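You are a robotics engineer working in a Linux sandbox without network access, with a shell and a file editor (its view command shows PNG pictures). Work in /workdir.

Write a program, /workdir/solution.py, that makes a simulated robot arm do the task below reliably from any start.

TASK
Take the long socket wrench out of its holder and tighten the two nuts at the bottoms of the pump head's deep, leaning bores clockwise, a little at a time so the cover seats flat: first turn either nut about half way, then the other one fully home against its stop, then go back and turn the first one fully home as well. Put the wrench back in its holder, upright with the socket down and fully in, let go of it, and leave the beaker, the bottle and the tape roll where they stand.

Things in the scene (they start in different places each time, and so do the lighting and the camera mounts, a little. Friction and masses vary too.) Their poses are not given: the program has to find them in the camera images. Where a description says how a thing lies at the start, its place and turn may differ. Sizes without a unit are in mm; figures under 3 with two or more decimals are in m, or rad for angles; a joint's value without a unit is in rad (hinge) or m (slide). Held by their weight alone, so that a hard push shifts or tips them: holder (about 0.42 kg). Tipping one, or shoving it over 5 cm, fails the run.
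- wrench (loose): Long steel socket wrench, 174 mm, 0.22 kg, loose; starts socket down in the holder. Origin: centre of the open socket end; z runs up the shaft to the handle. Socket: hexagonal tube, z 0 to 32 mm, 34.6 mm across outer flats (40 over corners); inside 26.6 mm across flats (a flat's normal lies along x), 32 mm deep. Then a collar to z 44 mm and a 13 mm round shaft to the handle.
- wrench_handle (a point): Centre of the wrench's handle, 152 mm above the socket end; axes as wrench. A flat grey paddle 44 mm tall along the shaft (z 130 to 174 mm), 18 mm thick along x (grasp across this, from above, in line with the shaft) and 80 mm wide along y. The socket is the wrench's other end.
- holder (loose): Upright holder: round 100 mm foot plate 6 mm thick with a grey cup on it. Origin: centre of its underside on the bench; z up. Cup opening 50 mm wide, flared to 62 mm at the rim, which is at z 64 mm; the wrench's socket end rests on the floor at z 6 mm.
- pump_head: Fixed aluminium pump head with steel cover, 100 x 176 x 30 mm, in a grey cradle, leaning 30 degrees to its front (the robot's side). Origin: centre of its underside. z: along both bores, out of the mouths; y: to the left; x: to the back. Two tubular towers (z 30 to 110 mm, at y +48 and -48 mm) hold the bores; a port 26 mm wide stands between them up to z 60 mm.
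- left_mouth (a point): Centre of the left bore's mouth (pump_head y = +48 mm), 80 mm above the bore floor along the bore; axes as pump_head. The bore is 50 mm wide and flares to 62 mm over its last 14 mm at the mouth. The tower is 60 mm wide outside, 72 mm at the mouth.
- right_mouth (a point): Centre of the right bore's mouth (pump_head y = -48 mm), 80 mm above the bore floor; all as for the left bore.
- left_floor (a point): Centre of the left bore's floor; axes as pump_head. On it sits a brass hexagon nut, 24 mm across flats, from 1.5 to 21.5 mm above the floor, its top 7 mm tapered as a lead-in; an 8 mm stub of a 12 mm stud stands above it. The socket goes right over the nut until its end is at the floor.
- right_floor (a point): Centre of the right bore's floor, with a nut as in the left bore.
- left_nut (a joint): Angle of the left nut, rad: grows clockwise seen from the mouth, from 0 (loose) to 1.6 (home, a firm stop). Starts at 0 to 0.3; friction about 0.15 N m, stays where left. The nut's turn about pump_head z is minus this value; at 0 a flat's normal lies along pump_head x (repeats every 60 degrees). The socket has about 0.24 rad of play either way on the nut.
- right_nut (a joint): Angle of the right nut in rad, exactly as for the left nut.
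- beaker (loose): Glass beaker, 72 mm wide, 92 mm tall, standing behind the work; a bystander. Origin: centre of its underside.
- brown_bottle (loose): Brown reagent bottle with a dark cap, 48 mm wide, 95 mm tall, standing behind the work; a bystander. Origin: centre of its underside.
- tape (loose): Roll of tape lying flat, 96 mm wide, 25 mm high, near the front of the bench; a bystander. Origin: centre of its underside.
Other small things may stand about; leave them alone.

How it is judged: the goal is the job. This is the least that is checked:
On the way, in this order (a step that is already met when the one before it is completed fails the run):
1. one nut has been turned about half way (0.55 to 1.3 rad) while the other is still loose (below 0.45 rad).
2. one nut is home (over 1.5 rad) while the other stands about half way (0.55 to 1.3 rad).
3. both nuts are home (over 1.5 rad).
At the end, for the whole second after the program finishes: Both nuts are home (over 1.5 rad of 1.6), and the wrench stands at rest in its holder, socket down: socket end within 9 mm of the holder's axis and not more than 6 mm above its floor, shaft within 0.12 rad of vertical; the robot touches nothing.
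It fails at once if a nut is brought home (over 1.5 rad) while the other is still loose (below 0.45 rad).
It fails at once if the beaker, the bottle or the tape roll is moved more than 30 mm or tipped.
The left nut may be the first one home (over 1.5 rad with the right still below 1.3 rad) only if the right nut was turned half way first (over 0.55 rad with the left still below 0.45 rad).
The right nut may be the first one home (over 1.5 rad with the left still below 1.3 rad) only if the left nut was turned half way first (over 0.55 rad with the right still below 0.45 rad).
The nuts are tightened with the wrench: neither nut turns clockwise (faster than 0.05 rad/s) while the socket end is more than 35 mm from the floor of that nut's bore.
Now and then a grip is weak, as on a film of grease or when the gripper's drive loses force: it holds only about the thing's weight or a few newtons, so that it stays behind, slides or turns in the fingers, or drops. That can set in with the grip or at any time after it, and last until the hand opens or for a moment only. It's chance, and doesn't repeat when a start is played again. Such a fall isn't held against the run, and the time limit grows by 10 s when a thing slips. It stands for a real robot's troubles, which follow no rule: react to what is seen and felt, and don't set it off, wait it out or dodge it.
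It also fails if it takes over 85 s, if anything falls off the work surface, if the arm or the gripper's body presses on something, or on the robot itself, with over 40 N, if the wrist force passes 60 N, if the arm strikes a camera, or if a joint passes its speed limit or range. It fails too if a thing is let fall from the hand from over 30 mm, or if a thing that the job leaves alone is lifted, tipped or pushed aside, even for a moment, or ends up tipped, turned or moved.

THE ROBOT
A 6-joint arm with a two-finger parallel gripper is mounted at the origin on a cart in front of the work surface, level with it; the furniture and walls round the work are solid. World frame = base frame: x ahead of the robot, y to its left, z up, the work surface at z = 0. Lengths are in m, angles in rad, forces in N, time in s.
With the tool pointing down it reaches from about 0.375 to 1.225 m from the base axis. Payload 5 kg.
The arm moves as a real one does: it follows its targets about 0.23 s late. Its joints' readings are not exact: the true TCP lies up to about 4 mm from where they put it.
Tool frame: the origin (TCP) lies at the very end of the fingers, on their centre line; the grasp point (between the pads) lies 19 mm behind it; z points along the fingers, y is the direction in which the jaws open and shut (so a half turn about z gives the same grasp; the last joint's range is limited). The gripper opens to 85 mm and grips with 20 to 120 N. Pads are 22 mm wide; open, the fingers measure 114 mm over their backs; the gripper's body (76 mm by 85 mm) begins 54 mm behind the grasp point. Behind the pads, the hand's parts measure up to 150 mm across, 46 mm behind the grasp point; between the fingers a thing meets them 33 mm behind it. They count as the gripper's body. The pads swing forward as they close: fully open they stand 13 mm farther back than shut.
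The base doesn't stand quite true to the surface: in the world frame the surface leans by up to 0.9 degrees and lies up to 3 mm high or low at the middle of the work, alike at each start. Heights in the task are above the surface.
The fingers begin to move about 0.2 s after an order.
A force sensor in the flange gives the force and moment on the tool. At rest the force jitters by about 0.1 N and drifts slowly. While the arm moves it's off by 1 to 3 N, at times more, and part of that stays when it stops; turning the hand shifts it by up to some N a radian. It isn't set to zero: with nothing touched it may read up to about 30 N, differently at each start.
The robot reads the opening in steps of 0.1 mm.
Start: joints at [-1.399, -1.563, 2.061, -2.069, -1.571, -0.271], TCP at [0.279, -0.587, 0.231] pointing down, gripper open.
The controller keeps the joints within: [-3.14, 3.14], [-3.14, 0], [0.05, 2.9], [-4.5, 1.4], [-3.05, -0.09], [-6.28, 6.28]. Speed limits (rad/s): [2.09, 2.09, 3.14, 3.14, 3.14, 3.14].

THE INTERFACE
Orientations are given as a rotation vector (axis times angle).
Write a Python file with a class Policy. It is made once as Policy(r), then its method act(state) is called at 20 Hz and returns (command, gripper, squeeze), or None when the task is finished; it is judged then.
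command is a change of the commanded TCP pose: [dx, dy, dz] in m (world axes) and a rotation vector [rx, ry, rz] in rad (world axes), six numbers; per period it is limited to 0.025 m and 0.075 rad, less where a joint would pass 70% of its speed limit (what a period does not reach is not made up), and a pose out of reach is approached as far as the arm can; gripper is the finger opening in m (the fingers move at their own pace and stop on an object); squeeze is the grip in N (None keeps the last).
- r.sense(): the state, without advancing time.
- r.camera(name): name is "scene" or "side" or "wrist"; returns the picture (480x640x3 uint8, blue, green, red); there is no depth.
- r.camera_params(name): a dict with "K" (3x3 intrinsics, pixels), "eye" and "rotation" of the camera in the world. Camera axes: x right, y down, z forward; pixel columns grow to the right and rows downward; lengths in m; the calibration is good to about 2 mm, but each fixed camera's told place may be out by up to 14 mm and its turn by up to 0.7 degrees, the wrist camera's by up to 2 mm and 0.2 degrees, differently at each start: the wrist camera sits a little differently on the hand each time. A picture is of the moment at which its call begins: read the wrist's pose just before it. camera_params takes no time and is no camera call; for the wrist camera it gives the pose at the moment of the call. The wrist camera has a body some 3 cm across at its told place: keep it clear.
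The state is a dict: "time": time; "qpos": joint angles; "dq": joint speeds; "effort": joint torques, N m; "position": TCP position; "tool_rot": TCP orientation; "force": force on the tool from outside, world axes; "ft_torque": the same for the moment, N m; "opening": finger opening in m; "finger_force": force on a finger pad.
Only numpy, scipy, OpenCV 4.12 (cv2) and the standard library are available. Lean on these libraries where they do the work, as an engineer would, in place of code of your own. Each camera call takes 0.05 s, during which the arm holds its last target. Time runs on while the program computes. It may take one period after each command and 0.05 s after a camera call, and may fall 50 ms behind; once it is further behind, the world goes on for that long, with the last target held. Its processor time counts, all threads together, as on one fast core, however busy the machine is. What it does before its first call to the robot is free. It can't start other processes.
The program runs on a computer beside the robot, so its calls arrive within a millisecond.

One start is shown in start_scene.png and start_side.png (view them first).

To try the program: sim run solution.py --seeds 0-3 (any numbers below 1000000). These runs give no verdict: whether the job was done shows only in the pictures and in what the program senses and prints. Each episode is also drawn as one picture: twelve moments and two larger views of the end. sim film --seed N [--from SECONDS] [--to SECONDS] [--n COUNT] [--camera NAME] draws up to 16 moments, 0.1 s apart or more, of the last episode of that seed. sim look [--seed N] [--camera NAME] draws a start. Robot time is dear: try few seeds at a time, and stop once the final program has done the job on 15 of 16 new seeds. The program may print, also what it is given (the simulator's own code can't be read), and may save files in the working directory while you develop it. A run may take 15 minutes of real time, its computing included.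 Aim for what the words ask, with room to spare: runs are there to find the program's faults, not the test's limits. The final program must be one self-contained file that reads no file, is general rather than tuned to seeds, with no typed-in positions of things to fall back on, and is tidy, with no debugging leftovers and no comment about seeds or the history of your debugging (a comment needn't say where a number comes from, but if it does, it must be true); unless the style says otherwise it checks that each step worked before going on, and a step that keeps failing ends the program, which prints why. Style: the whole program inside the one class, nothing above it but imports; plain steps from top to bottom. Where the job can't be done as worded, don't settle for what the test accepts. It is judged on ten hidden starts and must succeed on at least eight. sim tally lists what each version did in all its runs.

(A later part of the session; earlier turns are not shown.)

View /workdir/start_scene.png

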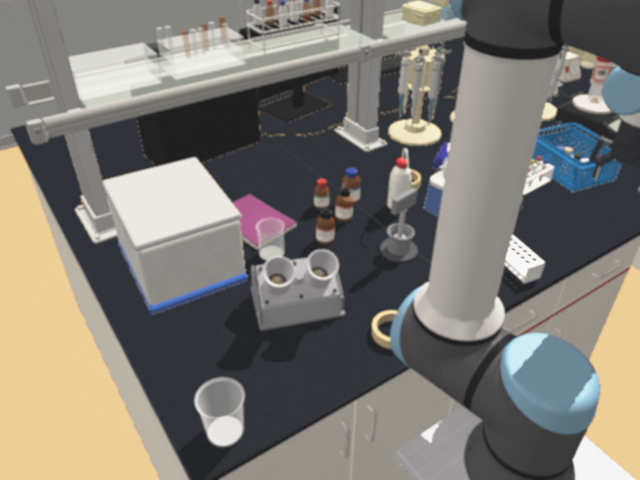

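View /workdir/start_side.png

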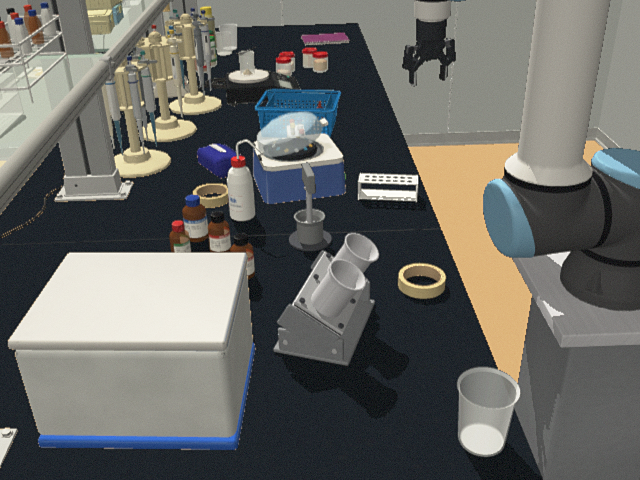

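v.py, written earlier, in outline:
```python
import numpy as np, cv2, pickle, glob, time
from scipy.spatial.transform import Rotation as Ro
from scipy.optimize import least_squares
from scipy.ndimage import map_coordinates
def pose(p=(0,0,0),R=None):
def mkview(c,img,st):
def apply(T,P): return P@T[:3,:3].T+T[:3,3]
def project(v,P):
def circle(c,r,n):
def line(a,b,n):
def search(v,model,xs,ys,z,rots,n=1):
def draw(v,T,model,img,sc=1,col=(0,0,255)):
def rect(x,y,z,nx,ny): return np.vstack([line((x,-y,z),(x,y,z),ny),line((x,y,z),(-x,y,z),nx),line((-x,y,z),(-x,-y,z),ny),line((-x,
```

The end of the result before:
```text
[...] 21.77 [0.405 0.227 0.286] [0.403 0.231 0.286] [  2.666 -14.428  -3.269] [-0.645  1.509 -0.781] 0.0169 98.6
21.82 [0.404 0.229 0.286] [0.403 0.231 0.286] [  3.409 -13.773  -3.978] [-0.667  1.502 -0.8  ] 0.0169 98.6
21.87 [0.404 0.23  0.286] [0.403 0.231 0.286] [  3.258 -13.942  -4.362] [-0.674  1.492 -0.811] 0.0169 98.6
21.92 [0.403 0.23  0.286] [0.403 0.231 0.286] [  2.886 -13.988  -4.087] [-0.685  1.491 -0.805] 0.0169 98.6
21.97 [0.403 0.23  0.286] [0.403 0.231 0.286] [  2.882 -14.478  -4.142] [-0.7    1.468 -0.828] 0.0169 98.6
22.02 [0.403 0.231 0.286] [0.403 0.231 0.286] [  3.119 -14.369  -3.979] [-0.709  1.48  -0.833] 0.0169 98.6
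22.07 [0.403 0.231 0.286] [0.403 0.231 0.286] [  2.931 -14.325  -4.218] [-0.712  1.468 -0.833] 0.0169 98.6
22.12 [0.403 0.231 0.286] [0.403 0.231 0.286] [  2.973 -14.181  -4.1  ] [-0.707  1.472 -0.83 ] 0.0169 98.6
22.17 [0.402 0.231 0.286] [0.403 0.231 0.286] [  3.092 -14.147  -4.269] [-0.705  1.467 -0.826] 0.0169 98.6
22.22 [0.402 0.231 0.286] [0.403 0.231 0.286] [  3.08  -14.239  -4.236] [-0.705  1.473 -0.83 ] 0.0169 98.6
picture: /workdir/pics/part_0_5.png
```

```bash
cd /workdir; cat > ft.py <<'E'
from v import *
def sk(a): return np.array([[0,-a[2],a[1]],[a[2],0,-a[0]],[-a[1],a[0],0]])
for f in sorted(glob.glob('d/c_*')):
    L=[l[0] for l in pickle.load(open(f,'rb'))[1]]
    E=[s for s in L if s['time']<15.5]
    Rs=[Ro.from_rotvec(s['tool_rot']).as_matrix() for s in E]
    A=np.vstack([np.c_[R,sk([0,0,9.81])@R] for R in Rs]); y=np.concatenate([s['ft_torque'] for s in E])
    x=np.linalg.lstsq(A,y,rcond=None)[0]; r=(y-A@x).reshape(-1,3); print('tq',x,r.std(0))
    still=np.array([np.abs(s['dq']).max()<.01 for s in E]); print(r[still].std(0))
    A=np.vstack([np.c_[R,np.eye(3)] for R in Rs]); y=np.concatenate([s['force'] for s in E])
    xf=np.linalg.lstsq(A,y,rcond=None)[0]; r=(y-A@xf).reshape(-1,3); print('f',xf,r.std(0),r[still].std(0))
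    for s in (L[-1],[s for s in L if s['time']<19][-1]):
        R=Ro.from_rotvec(s['tool_rot']).as_matrix(); print(s['ft_torque']-np.c_[R,sk([0,0,9.81])@R]@x, s['force']-np.c_[R,np.eye(3)]@xf)
E
python3 ft.py; python3 -c "
import cv2,numpy as np,glob,pickle
S=[pickle.load(open(f,'rb'))[0] for f in sorted(glob.glob('d/c_*'))]
z=lambda im,x,y:cv2.resize(im[y:y+200,x:x+200],None,fx=4,fy=4,interpolation=cv2.INTER_CUBIC)
cv2.imwrite('m.png',np.vstack([np.hstack([z(S[0][1][1],220,95),z(S[1][1][1],230,90)]),np.hstack([z(S[0][8][1],160,130),z(S[1][8][1],160,130)])]))"
```

View /workdir/m.png

```text
tq [ 2.0483  0.3646 -0.1445  0.0749 -0.1668  0.2879] [0.2779 0.3504 0.3756]
[0.2198 0.3678 0.3647]
f [ -3.426   -0.2318  -7.4287   3.3544 -14.709   -9.5394] [0.7136 0.7473 0.782 ] [0.2298 0.2492 0.2695]
[-0.5164  0.5519  0.068 ] [ 0.7003 -0.3553 -2.7805]
[-0.5927 -0.6175  0.4751] [-0.0312  0.1437 -2.9189]
tq [ 0.0342 -0.083  -0.0136 -0.0066 -0.0013  0.202 ] [0.0429 0.0286 0.0197]
[0.0089 0.0161 0.0191]
f [-0.5635 -1.4907  0.1366  3.2967 -1.4622  0.296 ] [0.7226 0.7898 0.7627] [0.154  0.2103 0.2304]
[-0.008   0.3733  0.0035] [ 0.0676  0.4514 -2.0851]
[-0.0072 -0.0493 -0.0225] [ 0.1483  0.4148 -2.2264]
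```

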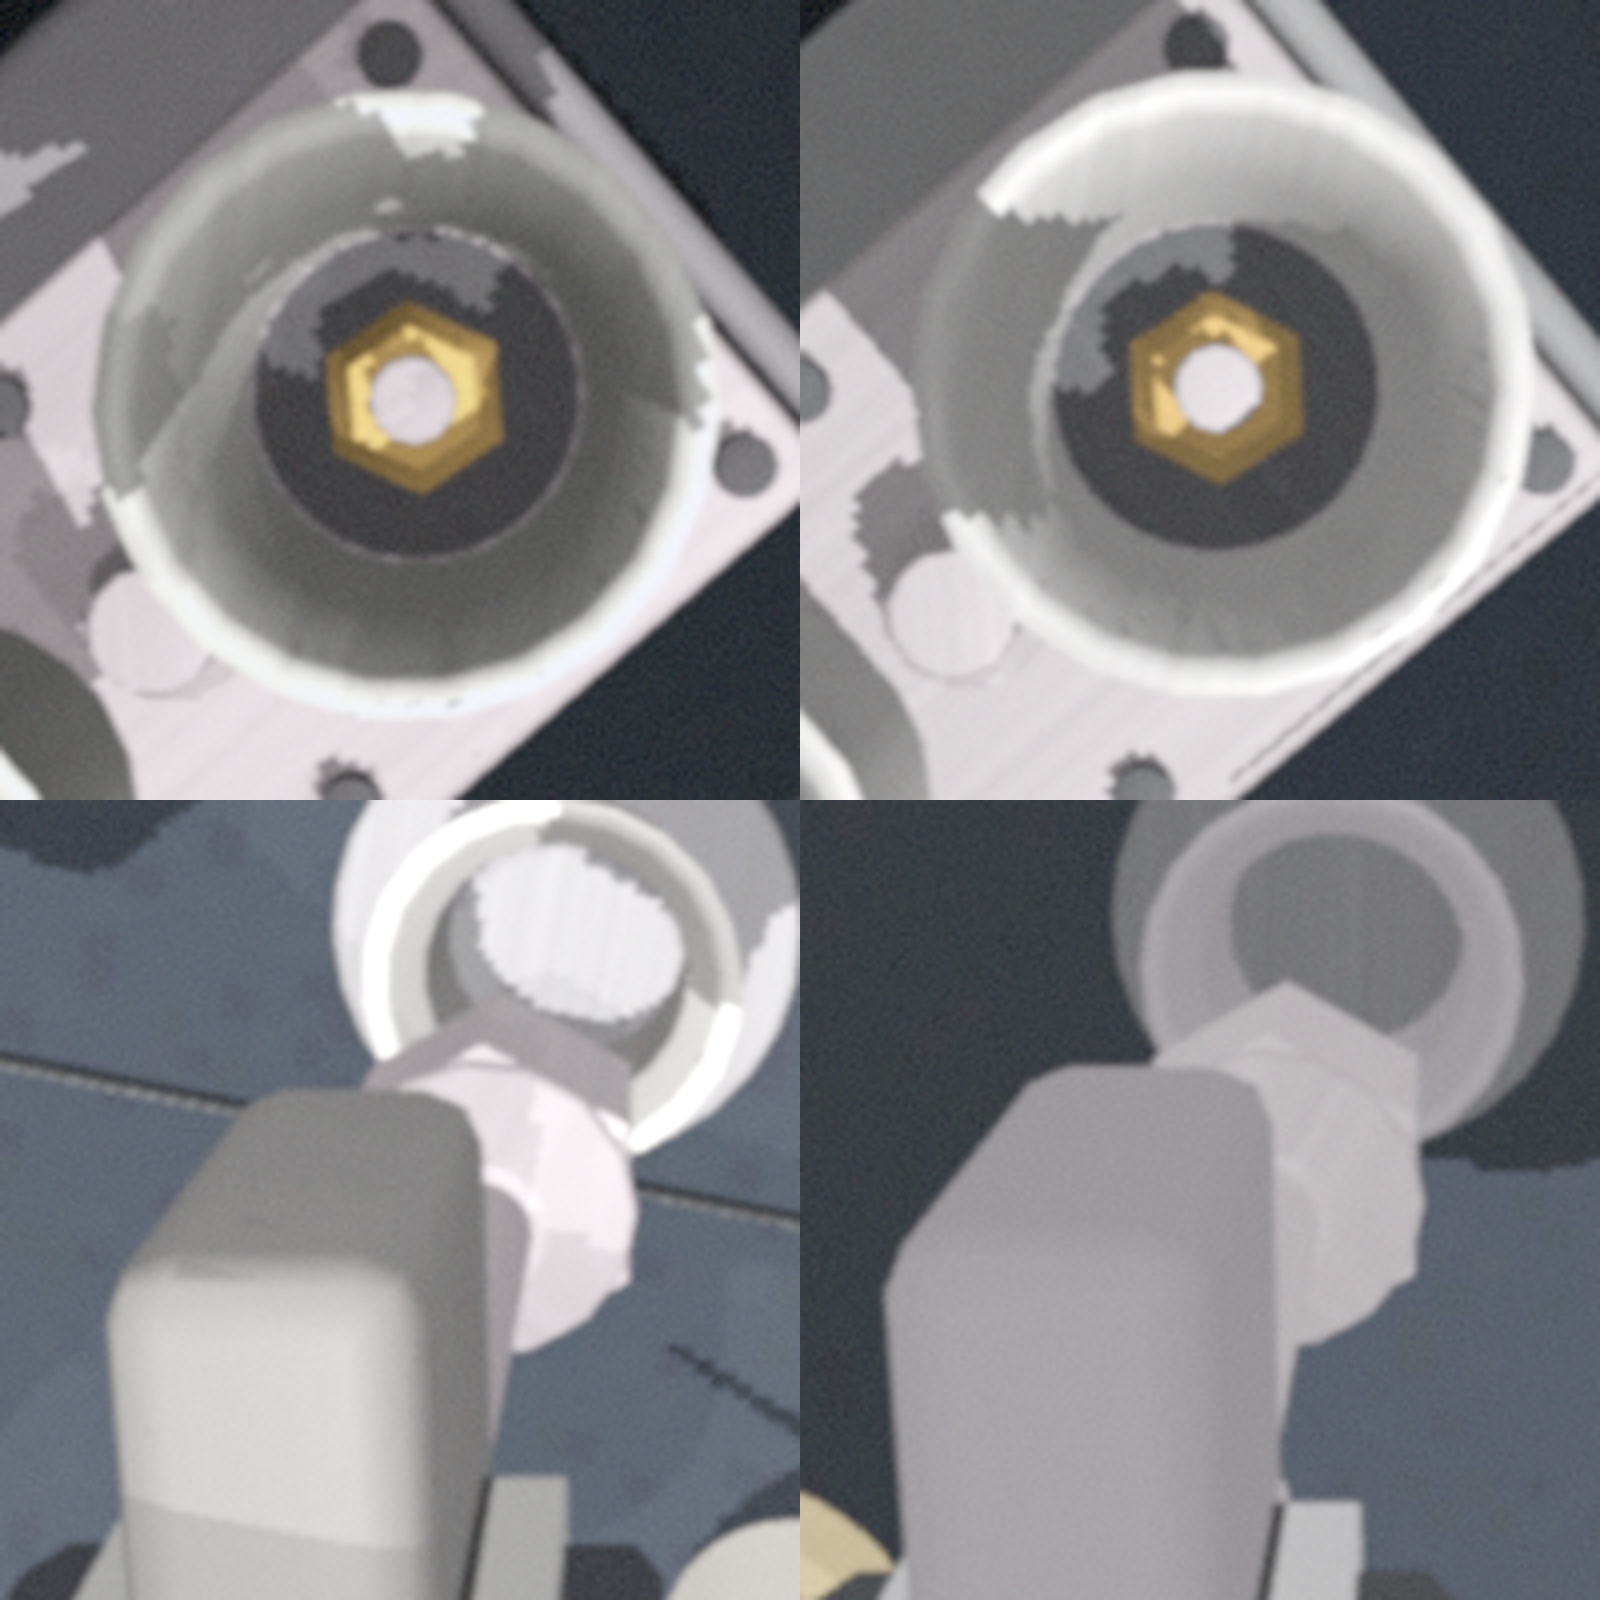

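```bash
cd /workdir; sed -i 's/np.c_\[R,sk(\[0,0,9.81\])@R\]/np.c_[R,sk([0,0,9.81])@R,np.eye(3)]/g' ft.py; python3 ft.py | grep -A1 tq
cat > fit.py <<'E'
from v import *
def inv(T): return np.linalg.inv(T)
def vec(x): return pose(x[:3],Ro.from_rotvec(x[3:6]))
def chans(v):
    f=cv2.GaussianBlur(v['img'].astype(np.float32),(0,0),.7); v['grey']=f.mean(2); v['brass']=f[...,2]-f[...,0]; return v
def proj(K,C,P):
    q=(P-C[:3,3])@C[:3,:3]; return q[...,:2]/q[...,2:]*K[0,0]+K[:2,2]
def edges(v,C,ch,T,m,w):
    uv=proj(v['K'],C,apply(T,m[:,:3])); t=proj(v['K'],C,apply(T,m[:,:3]+1e-4*m[:,3:]))-uv
    n=t[:,::-1]*[1,-1]/np.linalg.norm(t,axis=1)[:,None]
    s=np.arange(-w-1,w+1.01,.5); xy=(uv[:,None]+s[:,None]*n[:,None]).astype(np.float32)
    pr=cv2.remap(v[ch],xy,None,cv2.INTER_LINEAR,borderMode=cv2.BORDER_REPLICATE)
    g=np.abs(np.gradient(pr,.5,axis=1)); pk=(g[:,1:-1]>=g[:,:-2])&(g[:,1:-1]>g[:,2:])
    i=(pk*np.sqrt(g[:,1:-1])*np.exp(-.5*(s[1:-1]/w)**2)).argmax(1)+1; k=np.arange(len(m))
    a,b,c=g[k,i-1],g[k,i],g[k,i+1]; off=s[i]+.25*(a-c)/np.minimum(a-2*b+c,-1e-6)
    ok=pk[k,i-1]&(b>2.5)&(uv>3).all(1)&(uv<[636,476]).all(1)
    return m[ok,:3],uv[ok]+off[ok,None]*n[ok],n[ok]
def fit(views,model,T0,sig,widths,camsig=None):
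    x=np.zeros(12); S=np.r_[sig,camsig if camsig is not None else np.zeros(6)]; free=S>0
    def full(z): x=np.zeros(12); x[free]=z*S[free]; return x
    z=np.zeros(free.sum())
    for w in widths:
        x=full(z); T=T0@vec(x); obs=[]; tot=0
        for v in views:
            C=v['cam']@vec(x[6:])
            for ch,m in model(apply(inv(T),C[:3,3])): obs.append((v,)+edges(v,C,ch,T,m,w)); tot+=len(m)
        def res(z):
            x=full(z); T=T0@vec(x); D=vec(x[6:])
            return np.concatenate([((proj(v['K'],v['cam']@D,apply(T,P))-uv)*n).sum(1) for v,P,uv,n in obs]+[z*.6])
        o=least_squares(res,z,loss='cauchy',f_scale=max(w/5,.5),max_nfev=8); z=o.x
    x=full(z); r=o.fun[:-len(z)]
    return T0@vec(x),vec(x[6:]),(np.abs(r)<1).sum()/tot,np.median(np.abs(r))
def hexagon(eye,c,flats,z0,z1,ang,n=5):
    out=[]
    for a in ang+np.arange(6)*np.pi/3:
        nn=np.array([np.cos(a),np.sin(a),0]); t=np.array([-nn[1],nn[0],0]); m=np.array(c)+nn*flats/2
        m[2]+= z0 if (eye-m)@nn>0 else z1
        out.append(line(m-t*flats*.25,m+t*flats*.25,n))
    return np.vstack(out)
RR=.036
def pump(eye):
    return [('grey',np.vstack([circle((0,y,-.001),RR,48) for y in(.048,-.048)])),('brass',np.vstack([circle((0,y,-.0505),.006,16) for y in(.048,-.048)]))]
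def nut(ang): return lambda eye:[('brass',hexagon(eye,(0,0,0.),.024,.0015,.0145,ang))]
def box(eye,rho=.004):
    half=np.array([.009,.04,.022])-rho; c=np.array([0,0,.152]); out=[]
    for ax in range(3):
        t=np.eye(3)[ax]
        for sa in(-1,1):
            for sb in(-1,1):
                sg=np.roll([0,sa,sb],ax); m=c+sg*half; n=np.cross(t,m-eye); n/=np.linalg.norm(n); 
                if n@sg<0: n=-n
                if (n*sg>=0).all(): out.append(line(m+rho*n-t*half,m+rho*n+t*half,max(6,int(half[ax]*600))))
    return np.vstack(out)
def handle(eye): return [('grey',box(eye))]
def held(eye):
    b=box(eye); sgn=np.sign(eye[1]); b=b[b[:,1]*sgn>.012]
    h=hexagon(eye,(0,0,0.),.0346,0,.032,0,8); h=h[(h[:,2]<.001)]
    return [('grey',np.vstack([b,h]))]
def foot(eye): return [('grey',np.vstack([circle((0,0,.005),.05,48)]))]
def show(views,model,T,D=np.eye(4)):
    out=[]
    for v in views:
        v=dict(v,cam=v['cam']@D); im=cv2.resize(v['img'],None,fx=2,fy=2)
        for ch,m in model(apply(inv(T),v['cam'][:3,3])): draw(v,T,m,im,2)
        out.append(im[:800,200:1100])
    return out
def pp(T): return np.r_[T[:3,3]*1000,Ro.from_matrix(T[:3,:3]).as_euler('ZYX',degrees=True)].round(2)
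if __name__=='__main__':
  I=[]
  for f in sorted(glob.glob('d/c_*')):
    V=[chans(mkview(*s)) for s in pickle.load(open(f,'rb'))[0]]
    sp,Tp,sh,Th,sw,Tw=coarse(V[0]); sig=[.01,.01,.01,.02,.02,.1]; cs=[.0012]*3+[.002]*3
    for i in(1,2,3):
        T,D,q,m=fit(V[i:i+1],pump,Tp,sig,[12,6,3,2]); print(i,pp(T),q,m)
    T,D,q,m=fit(V[1:4],pump,Tp,sig,[12,6,3,2]); print('all',pp(T),q,m)
    T,D,q,m=fit(V[0:4],pump,T,sig,[3,2],cs); print('cal0',pp(T),pp(D),q,m)
    t=time.time();T,D,q,m=fit([V[1],V[3]],pump,Tp,sig,[12,6,3,2],cs); print('cal13',pp(T),pp(D),q,m,time.time()-t)
    T,D,q,m=fit(V[1:4],pump,T,sig,[3,2],cs); print('cal',pp(T),pp(D),q,m)
    for v in V: v['cam']=v['cam']@D
    for i in(0,1,2,3,9):
        T1,_,q,m=fit(V[i:i+1],pump,T,sig,[3,2]); print(i,pp(inv(T)@T1),q,m)
    for y in(.048,-.048):
      for i in(1,2,3):
        N=T@pose([0,y,-.08]); r=[fit([V[i]],nut(0),N@pose(R=Ro.from_euler('z',-a)),[.001,.001,0,0,0,.3],[4,2]) for a in(.15,.5,.85)]
        print('nut',y,i,[(pp(inv(N)@o[0])[[0,1,3]],round(o[2],2)) for o in r])
    W=Tw@pose([0,0,-.174]); 
    for vs in([V[4]],[V[5]],[V[6]],[V[0],V[4],V[5]]):
        W1,_,q,m=fit(vs,handle,W,[.005,.005,.005,.005,.005,.1],[10,5,2,2]); print('wr',pp(W1),q,m)
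        H1,_,q,m=fit(vs,foot,Th,[.005,.005,.005,0,0,0],[10,5,2,2]); print('ho',pp(H1),q,m)
    G=inv(V[7]['tool'])@W1; print('G',pp(G))
    G=pose([G[0,3],0,G[2,3]],Ro.from_rotvec(np.pi*np.array([1,np.sign(G[1,0]),0])/2**.5)); print(pp(G))
    for i in(8,9):
        G1,_,q,m=fit([V[i]],held,V[i]['tool']@G,[.0005,.004,.004,.04,.002,.003],[10,5,2,2]); print('held',pp(inv(G)@inv(V[i]['tool'])@G1),q,m)
        if i==8: h=show([V[8]],held,G1)
    I.append(np.hstack(show(V[1:2],pump,T)+show([V[5]],handle,W1)+h))
  cv2.imwrite('m.png',np.vstack(I))
E
OMP_NUM_THREADS=1 python3 fit.py
```

View /workdir/m.png

```text
tq [ 2.1615  0.4195 -0.0718  0.0617 -0.2307  0.2855 -0.9021 -0.1959  0.0186] [0.0671 0.0752 0.3753]
[0.0501 0.0767 0.3592]
--
tq [ 0.029  -0.0851 -0.0597 -0.0086 -0.0016  0.2113 -0.0171 -0.0443 -0.0488] [0.0375 0.0244 0.0198]
[0.0106 0.011  0.0196]
[(np.float64(0.77), np.float64(0.14)), (np.float64(0.47), np.float64(0.68)), (np.float64(0.32), np.float64(0.35)), (np.float64(0.3), np.float64(0.26))]
1 [490.19 193.91 146.64   9.78 -34.23  -2.79] 0.5 0.6045827816106982
2 [488.52 191.58 151.32   6.34 -30.24   1.05] 0.625 0.3740582473709553
3 [490.46 191.8  148.99   7.19 -30.21   3.22] 0.515625 0.39762448959451135
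all [488.55 193.94 147.8    9.77 -34.8   -3.04] 0.3385416666666667 0.9355343427510355
cal0 [489.27 193.74 147.63   9.69 -34.44  -3.24] [-0.55  0.42  0.25 -0.05  0.    0.02] 0.431640625 0.7526546557420021
cal13 [487.93 195.34 151.71   7.99 -33.22  -2.95] [ 0.86  2.2   0.09 -0.    0.03  0.28] 0.3671875 0.7488348589281183 0.0874941349029541
cal [488.29 196.64 149.99   8.52 -32.91  -4.35] [ 1.13 -0.65 -0.06  0.01 -0.07 -0.1 ] 0.3671875 0.9250224966475029
0 [ 4.07 -5.66  7.42  1.59  0.84  3.69] 0.7265625 0.3247529135755834
1 [-0.17 -0.49  0.04 -0.1  -0.38  0.69] 0.375 0.9217921473433969
2 [-0.32  0.09 -1.    0.46 -0.89 -0.94] 0.4375 0.6779866534105816
3 [ 0.7  -0.28  1.88  0.03  1.82 -1.01] 0.3984375 0.5604288269896254
9 [ 0.3   0.46 -1.62 -0.02 -0.19 -1.96] 0.3828125 0.6171341420911154
nut 0.048 1 [(array([-0.85,  1.04, -6.39]), np.float64(0.53)), (array([ -0.28,   0.92, -25.81]), np.float64(0.43)), (array([ -0.6 ,   1.2 , -52.05]), np.float64(0.43))]
nut 0.048 2 [(array([ 0.76,  0.81, -6.43]), np.float64(0.5)), (array([ -0.77,   2.01, -34.73]), np.float64(0.4)), (array([ -0.78,   1.91, -61.36]), np.float64(0.5))]
nut 0.048 3 [(array([ 0.09,  1.37, -6.67]), np.float64(0.43)), (array([  0.74,   0.6 , -28.33]), np.float64(0.37)), (array([  0.24,   0.24, -43.  ]), np.float64(0.3))]
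nut -0.048 1 [(array([  1.42,   0.99, -12.09]), np.float64(0.57)), (array([  1.26,   0.7 , -21.78]), np.float64(0.43)), (array([  0.88,   0.9 , -52.33]), np.float64(0.3))]
nut -0.048 2 [(array([  0.19,   0.45, -12.43]), np.float64(0.83)), (array([  0.23,   0.43, -19.71]), np.float64(0.57)), (array([ -0.03,   0.93, -51.12]), np.float64(0.4))]
nut -0.048 3 [(array([ -0.32,  -0.89, -12.3 ]), np.float64(1.0)), (array([ -0.33,  -0.9 , -17.08]), np.float64(0.8)), (array([ -0.19,  -0.85, -51.4 ]), np.float64(0.4))]
wr [ 674.86 -204.23    4.15    9.78    1.6    -0.06] 0.7162162162162162 0.596374576991431
ho [ 680.23 -202.9    -4.92    0.      0.      0.  ] 0.8125 0.09594373794263139
wr [ 666.19 -202.02    4.19   11.05    4.21    1.52] 0.9054054054054054 0.2723069860634014
ho [ 680.14 -202.72   -3.9     0.      0.      0.  ] 0.7708333333333334 0.15954325265014185
wr [ 670.84 -202.61   13.29   10.56    2.08   -0.04] 0.3108108108108108 0.42538098011131564
ho [ 680.05 -202.67   -3.72    0.      0.      0.  ] 0.6875 0.1362395573314294
wr [ 667.72 -206.41    1.8    11.31    3.84    0.18] 0.7387387387387387 0.4961095117940616
ho [ 680.14 -202.89   -4.26    0.      0.      0.  ] 0.7708333333333334 0.26096821501066836
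G [  -1.53   -8.92  140.33   90.69   -3.86 -179.81]
[ -1.53   0.   140.33  90.     0.   180.  ]
held [ 2.3   1.33  0.3  -0.02 -0.46  0.45] 0.8518518518518519 0.23307551160662127
held [-0.06 -2.36 -4.24 -0.04  0.23 -0.96] 0.5 0.4317123536825847
[(np.float64(0.51), np.float64(0.65)), (np.float64(0.3), np.float64(0.2)), (np.float64(0.26), np.float64(0.16)), (np.float64(0.18), np.float64(0.28))]
1 [ 476.22 -202.53  147.89    2.43  -29.95   -2.77] 0.5546875 0.449212541950068
2 [ 474.32 -202.63  148.09   -0.24  -26.5     2.25] 0.3515625 0.7491196500026636
3 [ 477.15 -202.44  144.94   -1.07  -26.75   -0.9 ] 0.2890625 0.6847626217192159
all [ 476.24 -202.53  144.62    0.48  -26.77   -0.49] 0.2864583333333333 0.9453336610810498
cal0 [ 476.51 -202.77  144.14    0.66  -27.12   -0.29] [-2.56  0.44  0.18 -0.    0.45  0.02] 0.392578125 0.6807518323948165
cal13 [ 475.02 -204.57  146.97    2.38  -29.78   -2.83] [-2.58  0.09  0.03  0.    0.   -0.  ] 0.42578125 0.5405440654522948 0.09161925315856934
cal [ 475.76 -202.85  146.23   -0.02  -30.4    -1.5 ] [ 8.29  0.06 -0.01  1.76 -1.49 -0.06] 0.2890625 0.9643211347448002
0 [-11.64  -9.36 -19.08   2.38  -2.48   0.3 ] 0.3671875 0.7269895857342887
1 [ 1.23  1.87  1.33  0.5   1.39 -1.28] 0.5625 0.4781171507065902
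2 [-0.12 -0.26 -1.36  0.09 -0.11  0.02] 0.3203125 0.6518915371378183
3 [-0.17  0.48  3.37 -0.68 -0.6  -1.69] 0.296875 0.7469794899920841
9 [-0.02  0.98  3.94  0.62 -0.81  0.46] 0.5 0.36059809306680435
nut 0.048 1 [(array([  1.84,  -0.38, -18.  ]), np.float64(0.3)), (array([  0.11,   0.4 , -33.46]), np.float64(0.27)), (array([  0.63,   0.1 , -31.36]), np.float64(0.27))]
nut 0.048 2 [(array([  0.38,   0.21, -10.33]), np.float64(0.13)), (array([  1.17,  -0.59, -29.96]), np.float64(0.13)), (array([ -0.32,   0.22, -46.62]), np.float64(0.1))]
nut 0.048 3 [(array([-1.06,  1.05,  5.46]), np.float64(0.07)), (array([  1.07,  -0.32, -29.58]), np.float64(0.17)), (array([  0.89,   0.66, -45.1 ]), np.float64(0.1))]
nut -0.048 1 [(array([0.11, 0.87, 2.23]), np.float64(0.27)), (array([  0.47,   2.07, -21.5 ]), np.float64(0.5)), (array([ -0.13,   0.46, -56.87]), np.float64(0.3))]
nut -0.048 2 [(array([ 0.43, -0.62, -5.85]), np.float64(0.3)), (array([  0.12,  -0.28, -13.3 ]), np.float64(0.47)), (array([  0.97,   0.24, -56.46]), np.float64(0.3))]
nut -0.048 3 [(array([  1.73,  -0.06, -11.66]), np.float64(0.33)), (array([  0.85,   0.07, -17.87]), np.float64(0.37)), (array([ -0.25,   0.31, -31.63]), np.float64(0.27))]
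wr [511.97 206.9   15.95  -0.31   1.39  -0.1 ] 0.7567567567567568 0.2503768250567574
ho [513.1  203.79  -0.09   0.     0.     0.  ] 0.8333333333333334 0.2164451205866223
wr [511.79 204.42  15.84  -0.26   2.02  -1.59] 0.7972972972972973 0.21153166190727052
ho [514.31 203.87   0.1    0.     0.     0.  ] 0.75 0.23458207773211004
wr [515.92 202.96   7.08  -0.25   0.5   -0.11] 0.7432432432432432 0.16624303019698805
ho [515.52 204.02   0.39   0.     0.     0.  ] 0.6458333333333334 0.2560651890100224
wr [511.59 202.27  15.11  -0.22   2.05  -2.21] 0.3738738738738739 0.7977944531356073
ho [513.61 203.59  -0.96   0.     0.     0.  ] 0.5138888888888888 0.6151015093409387
G [  1.06  -3.55 127.    93.37  -2.08 177.82]
[  1.06   0.   127.    90.     0.   180.  ]
held [ 1.58  3.32  0.74 -0.04 -0.05  0.22] 0.5925925925925926 0.3071740104088214
held [ 1.48  3.03 -0.71 -0.03 -0.03  0.3 ] 0.42592592592592593 0.4567976211697953
```

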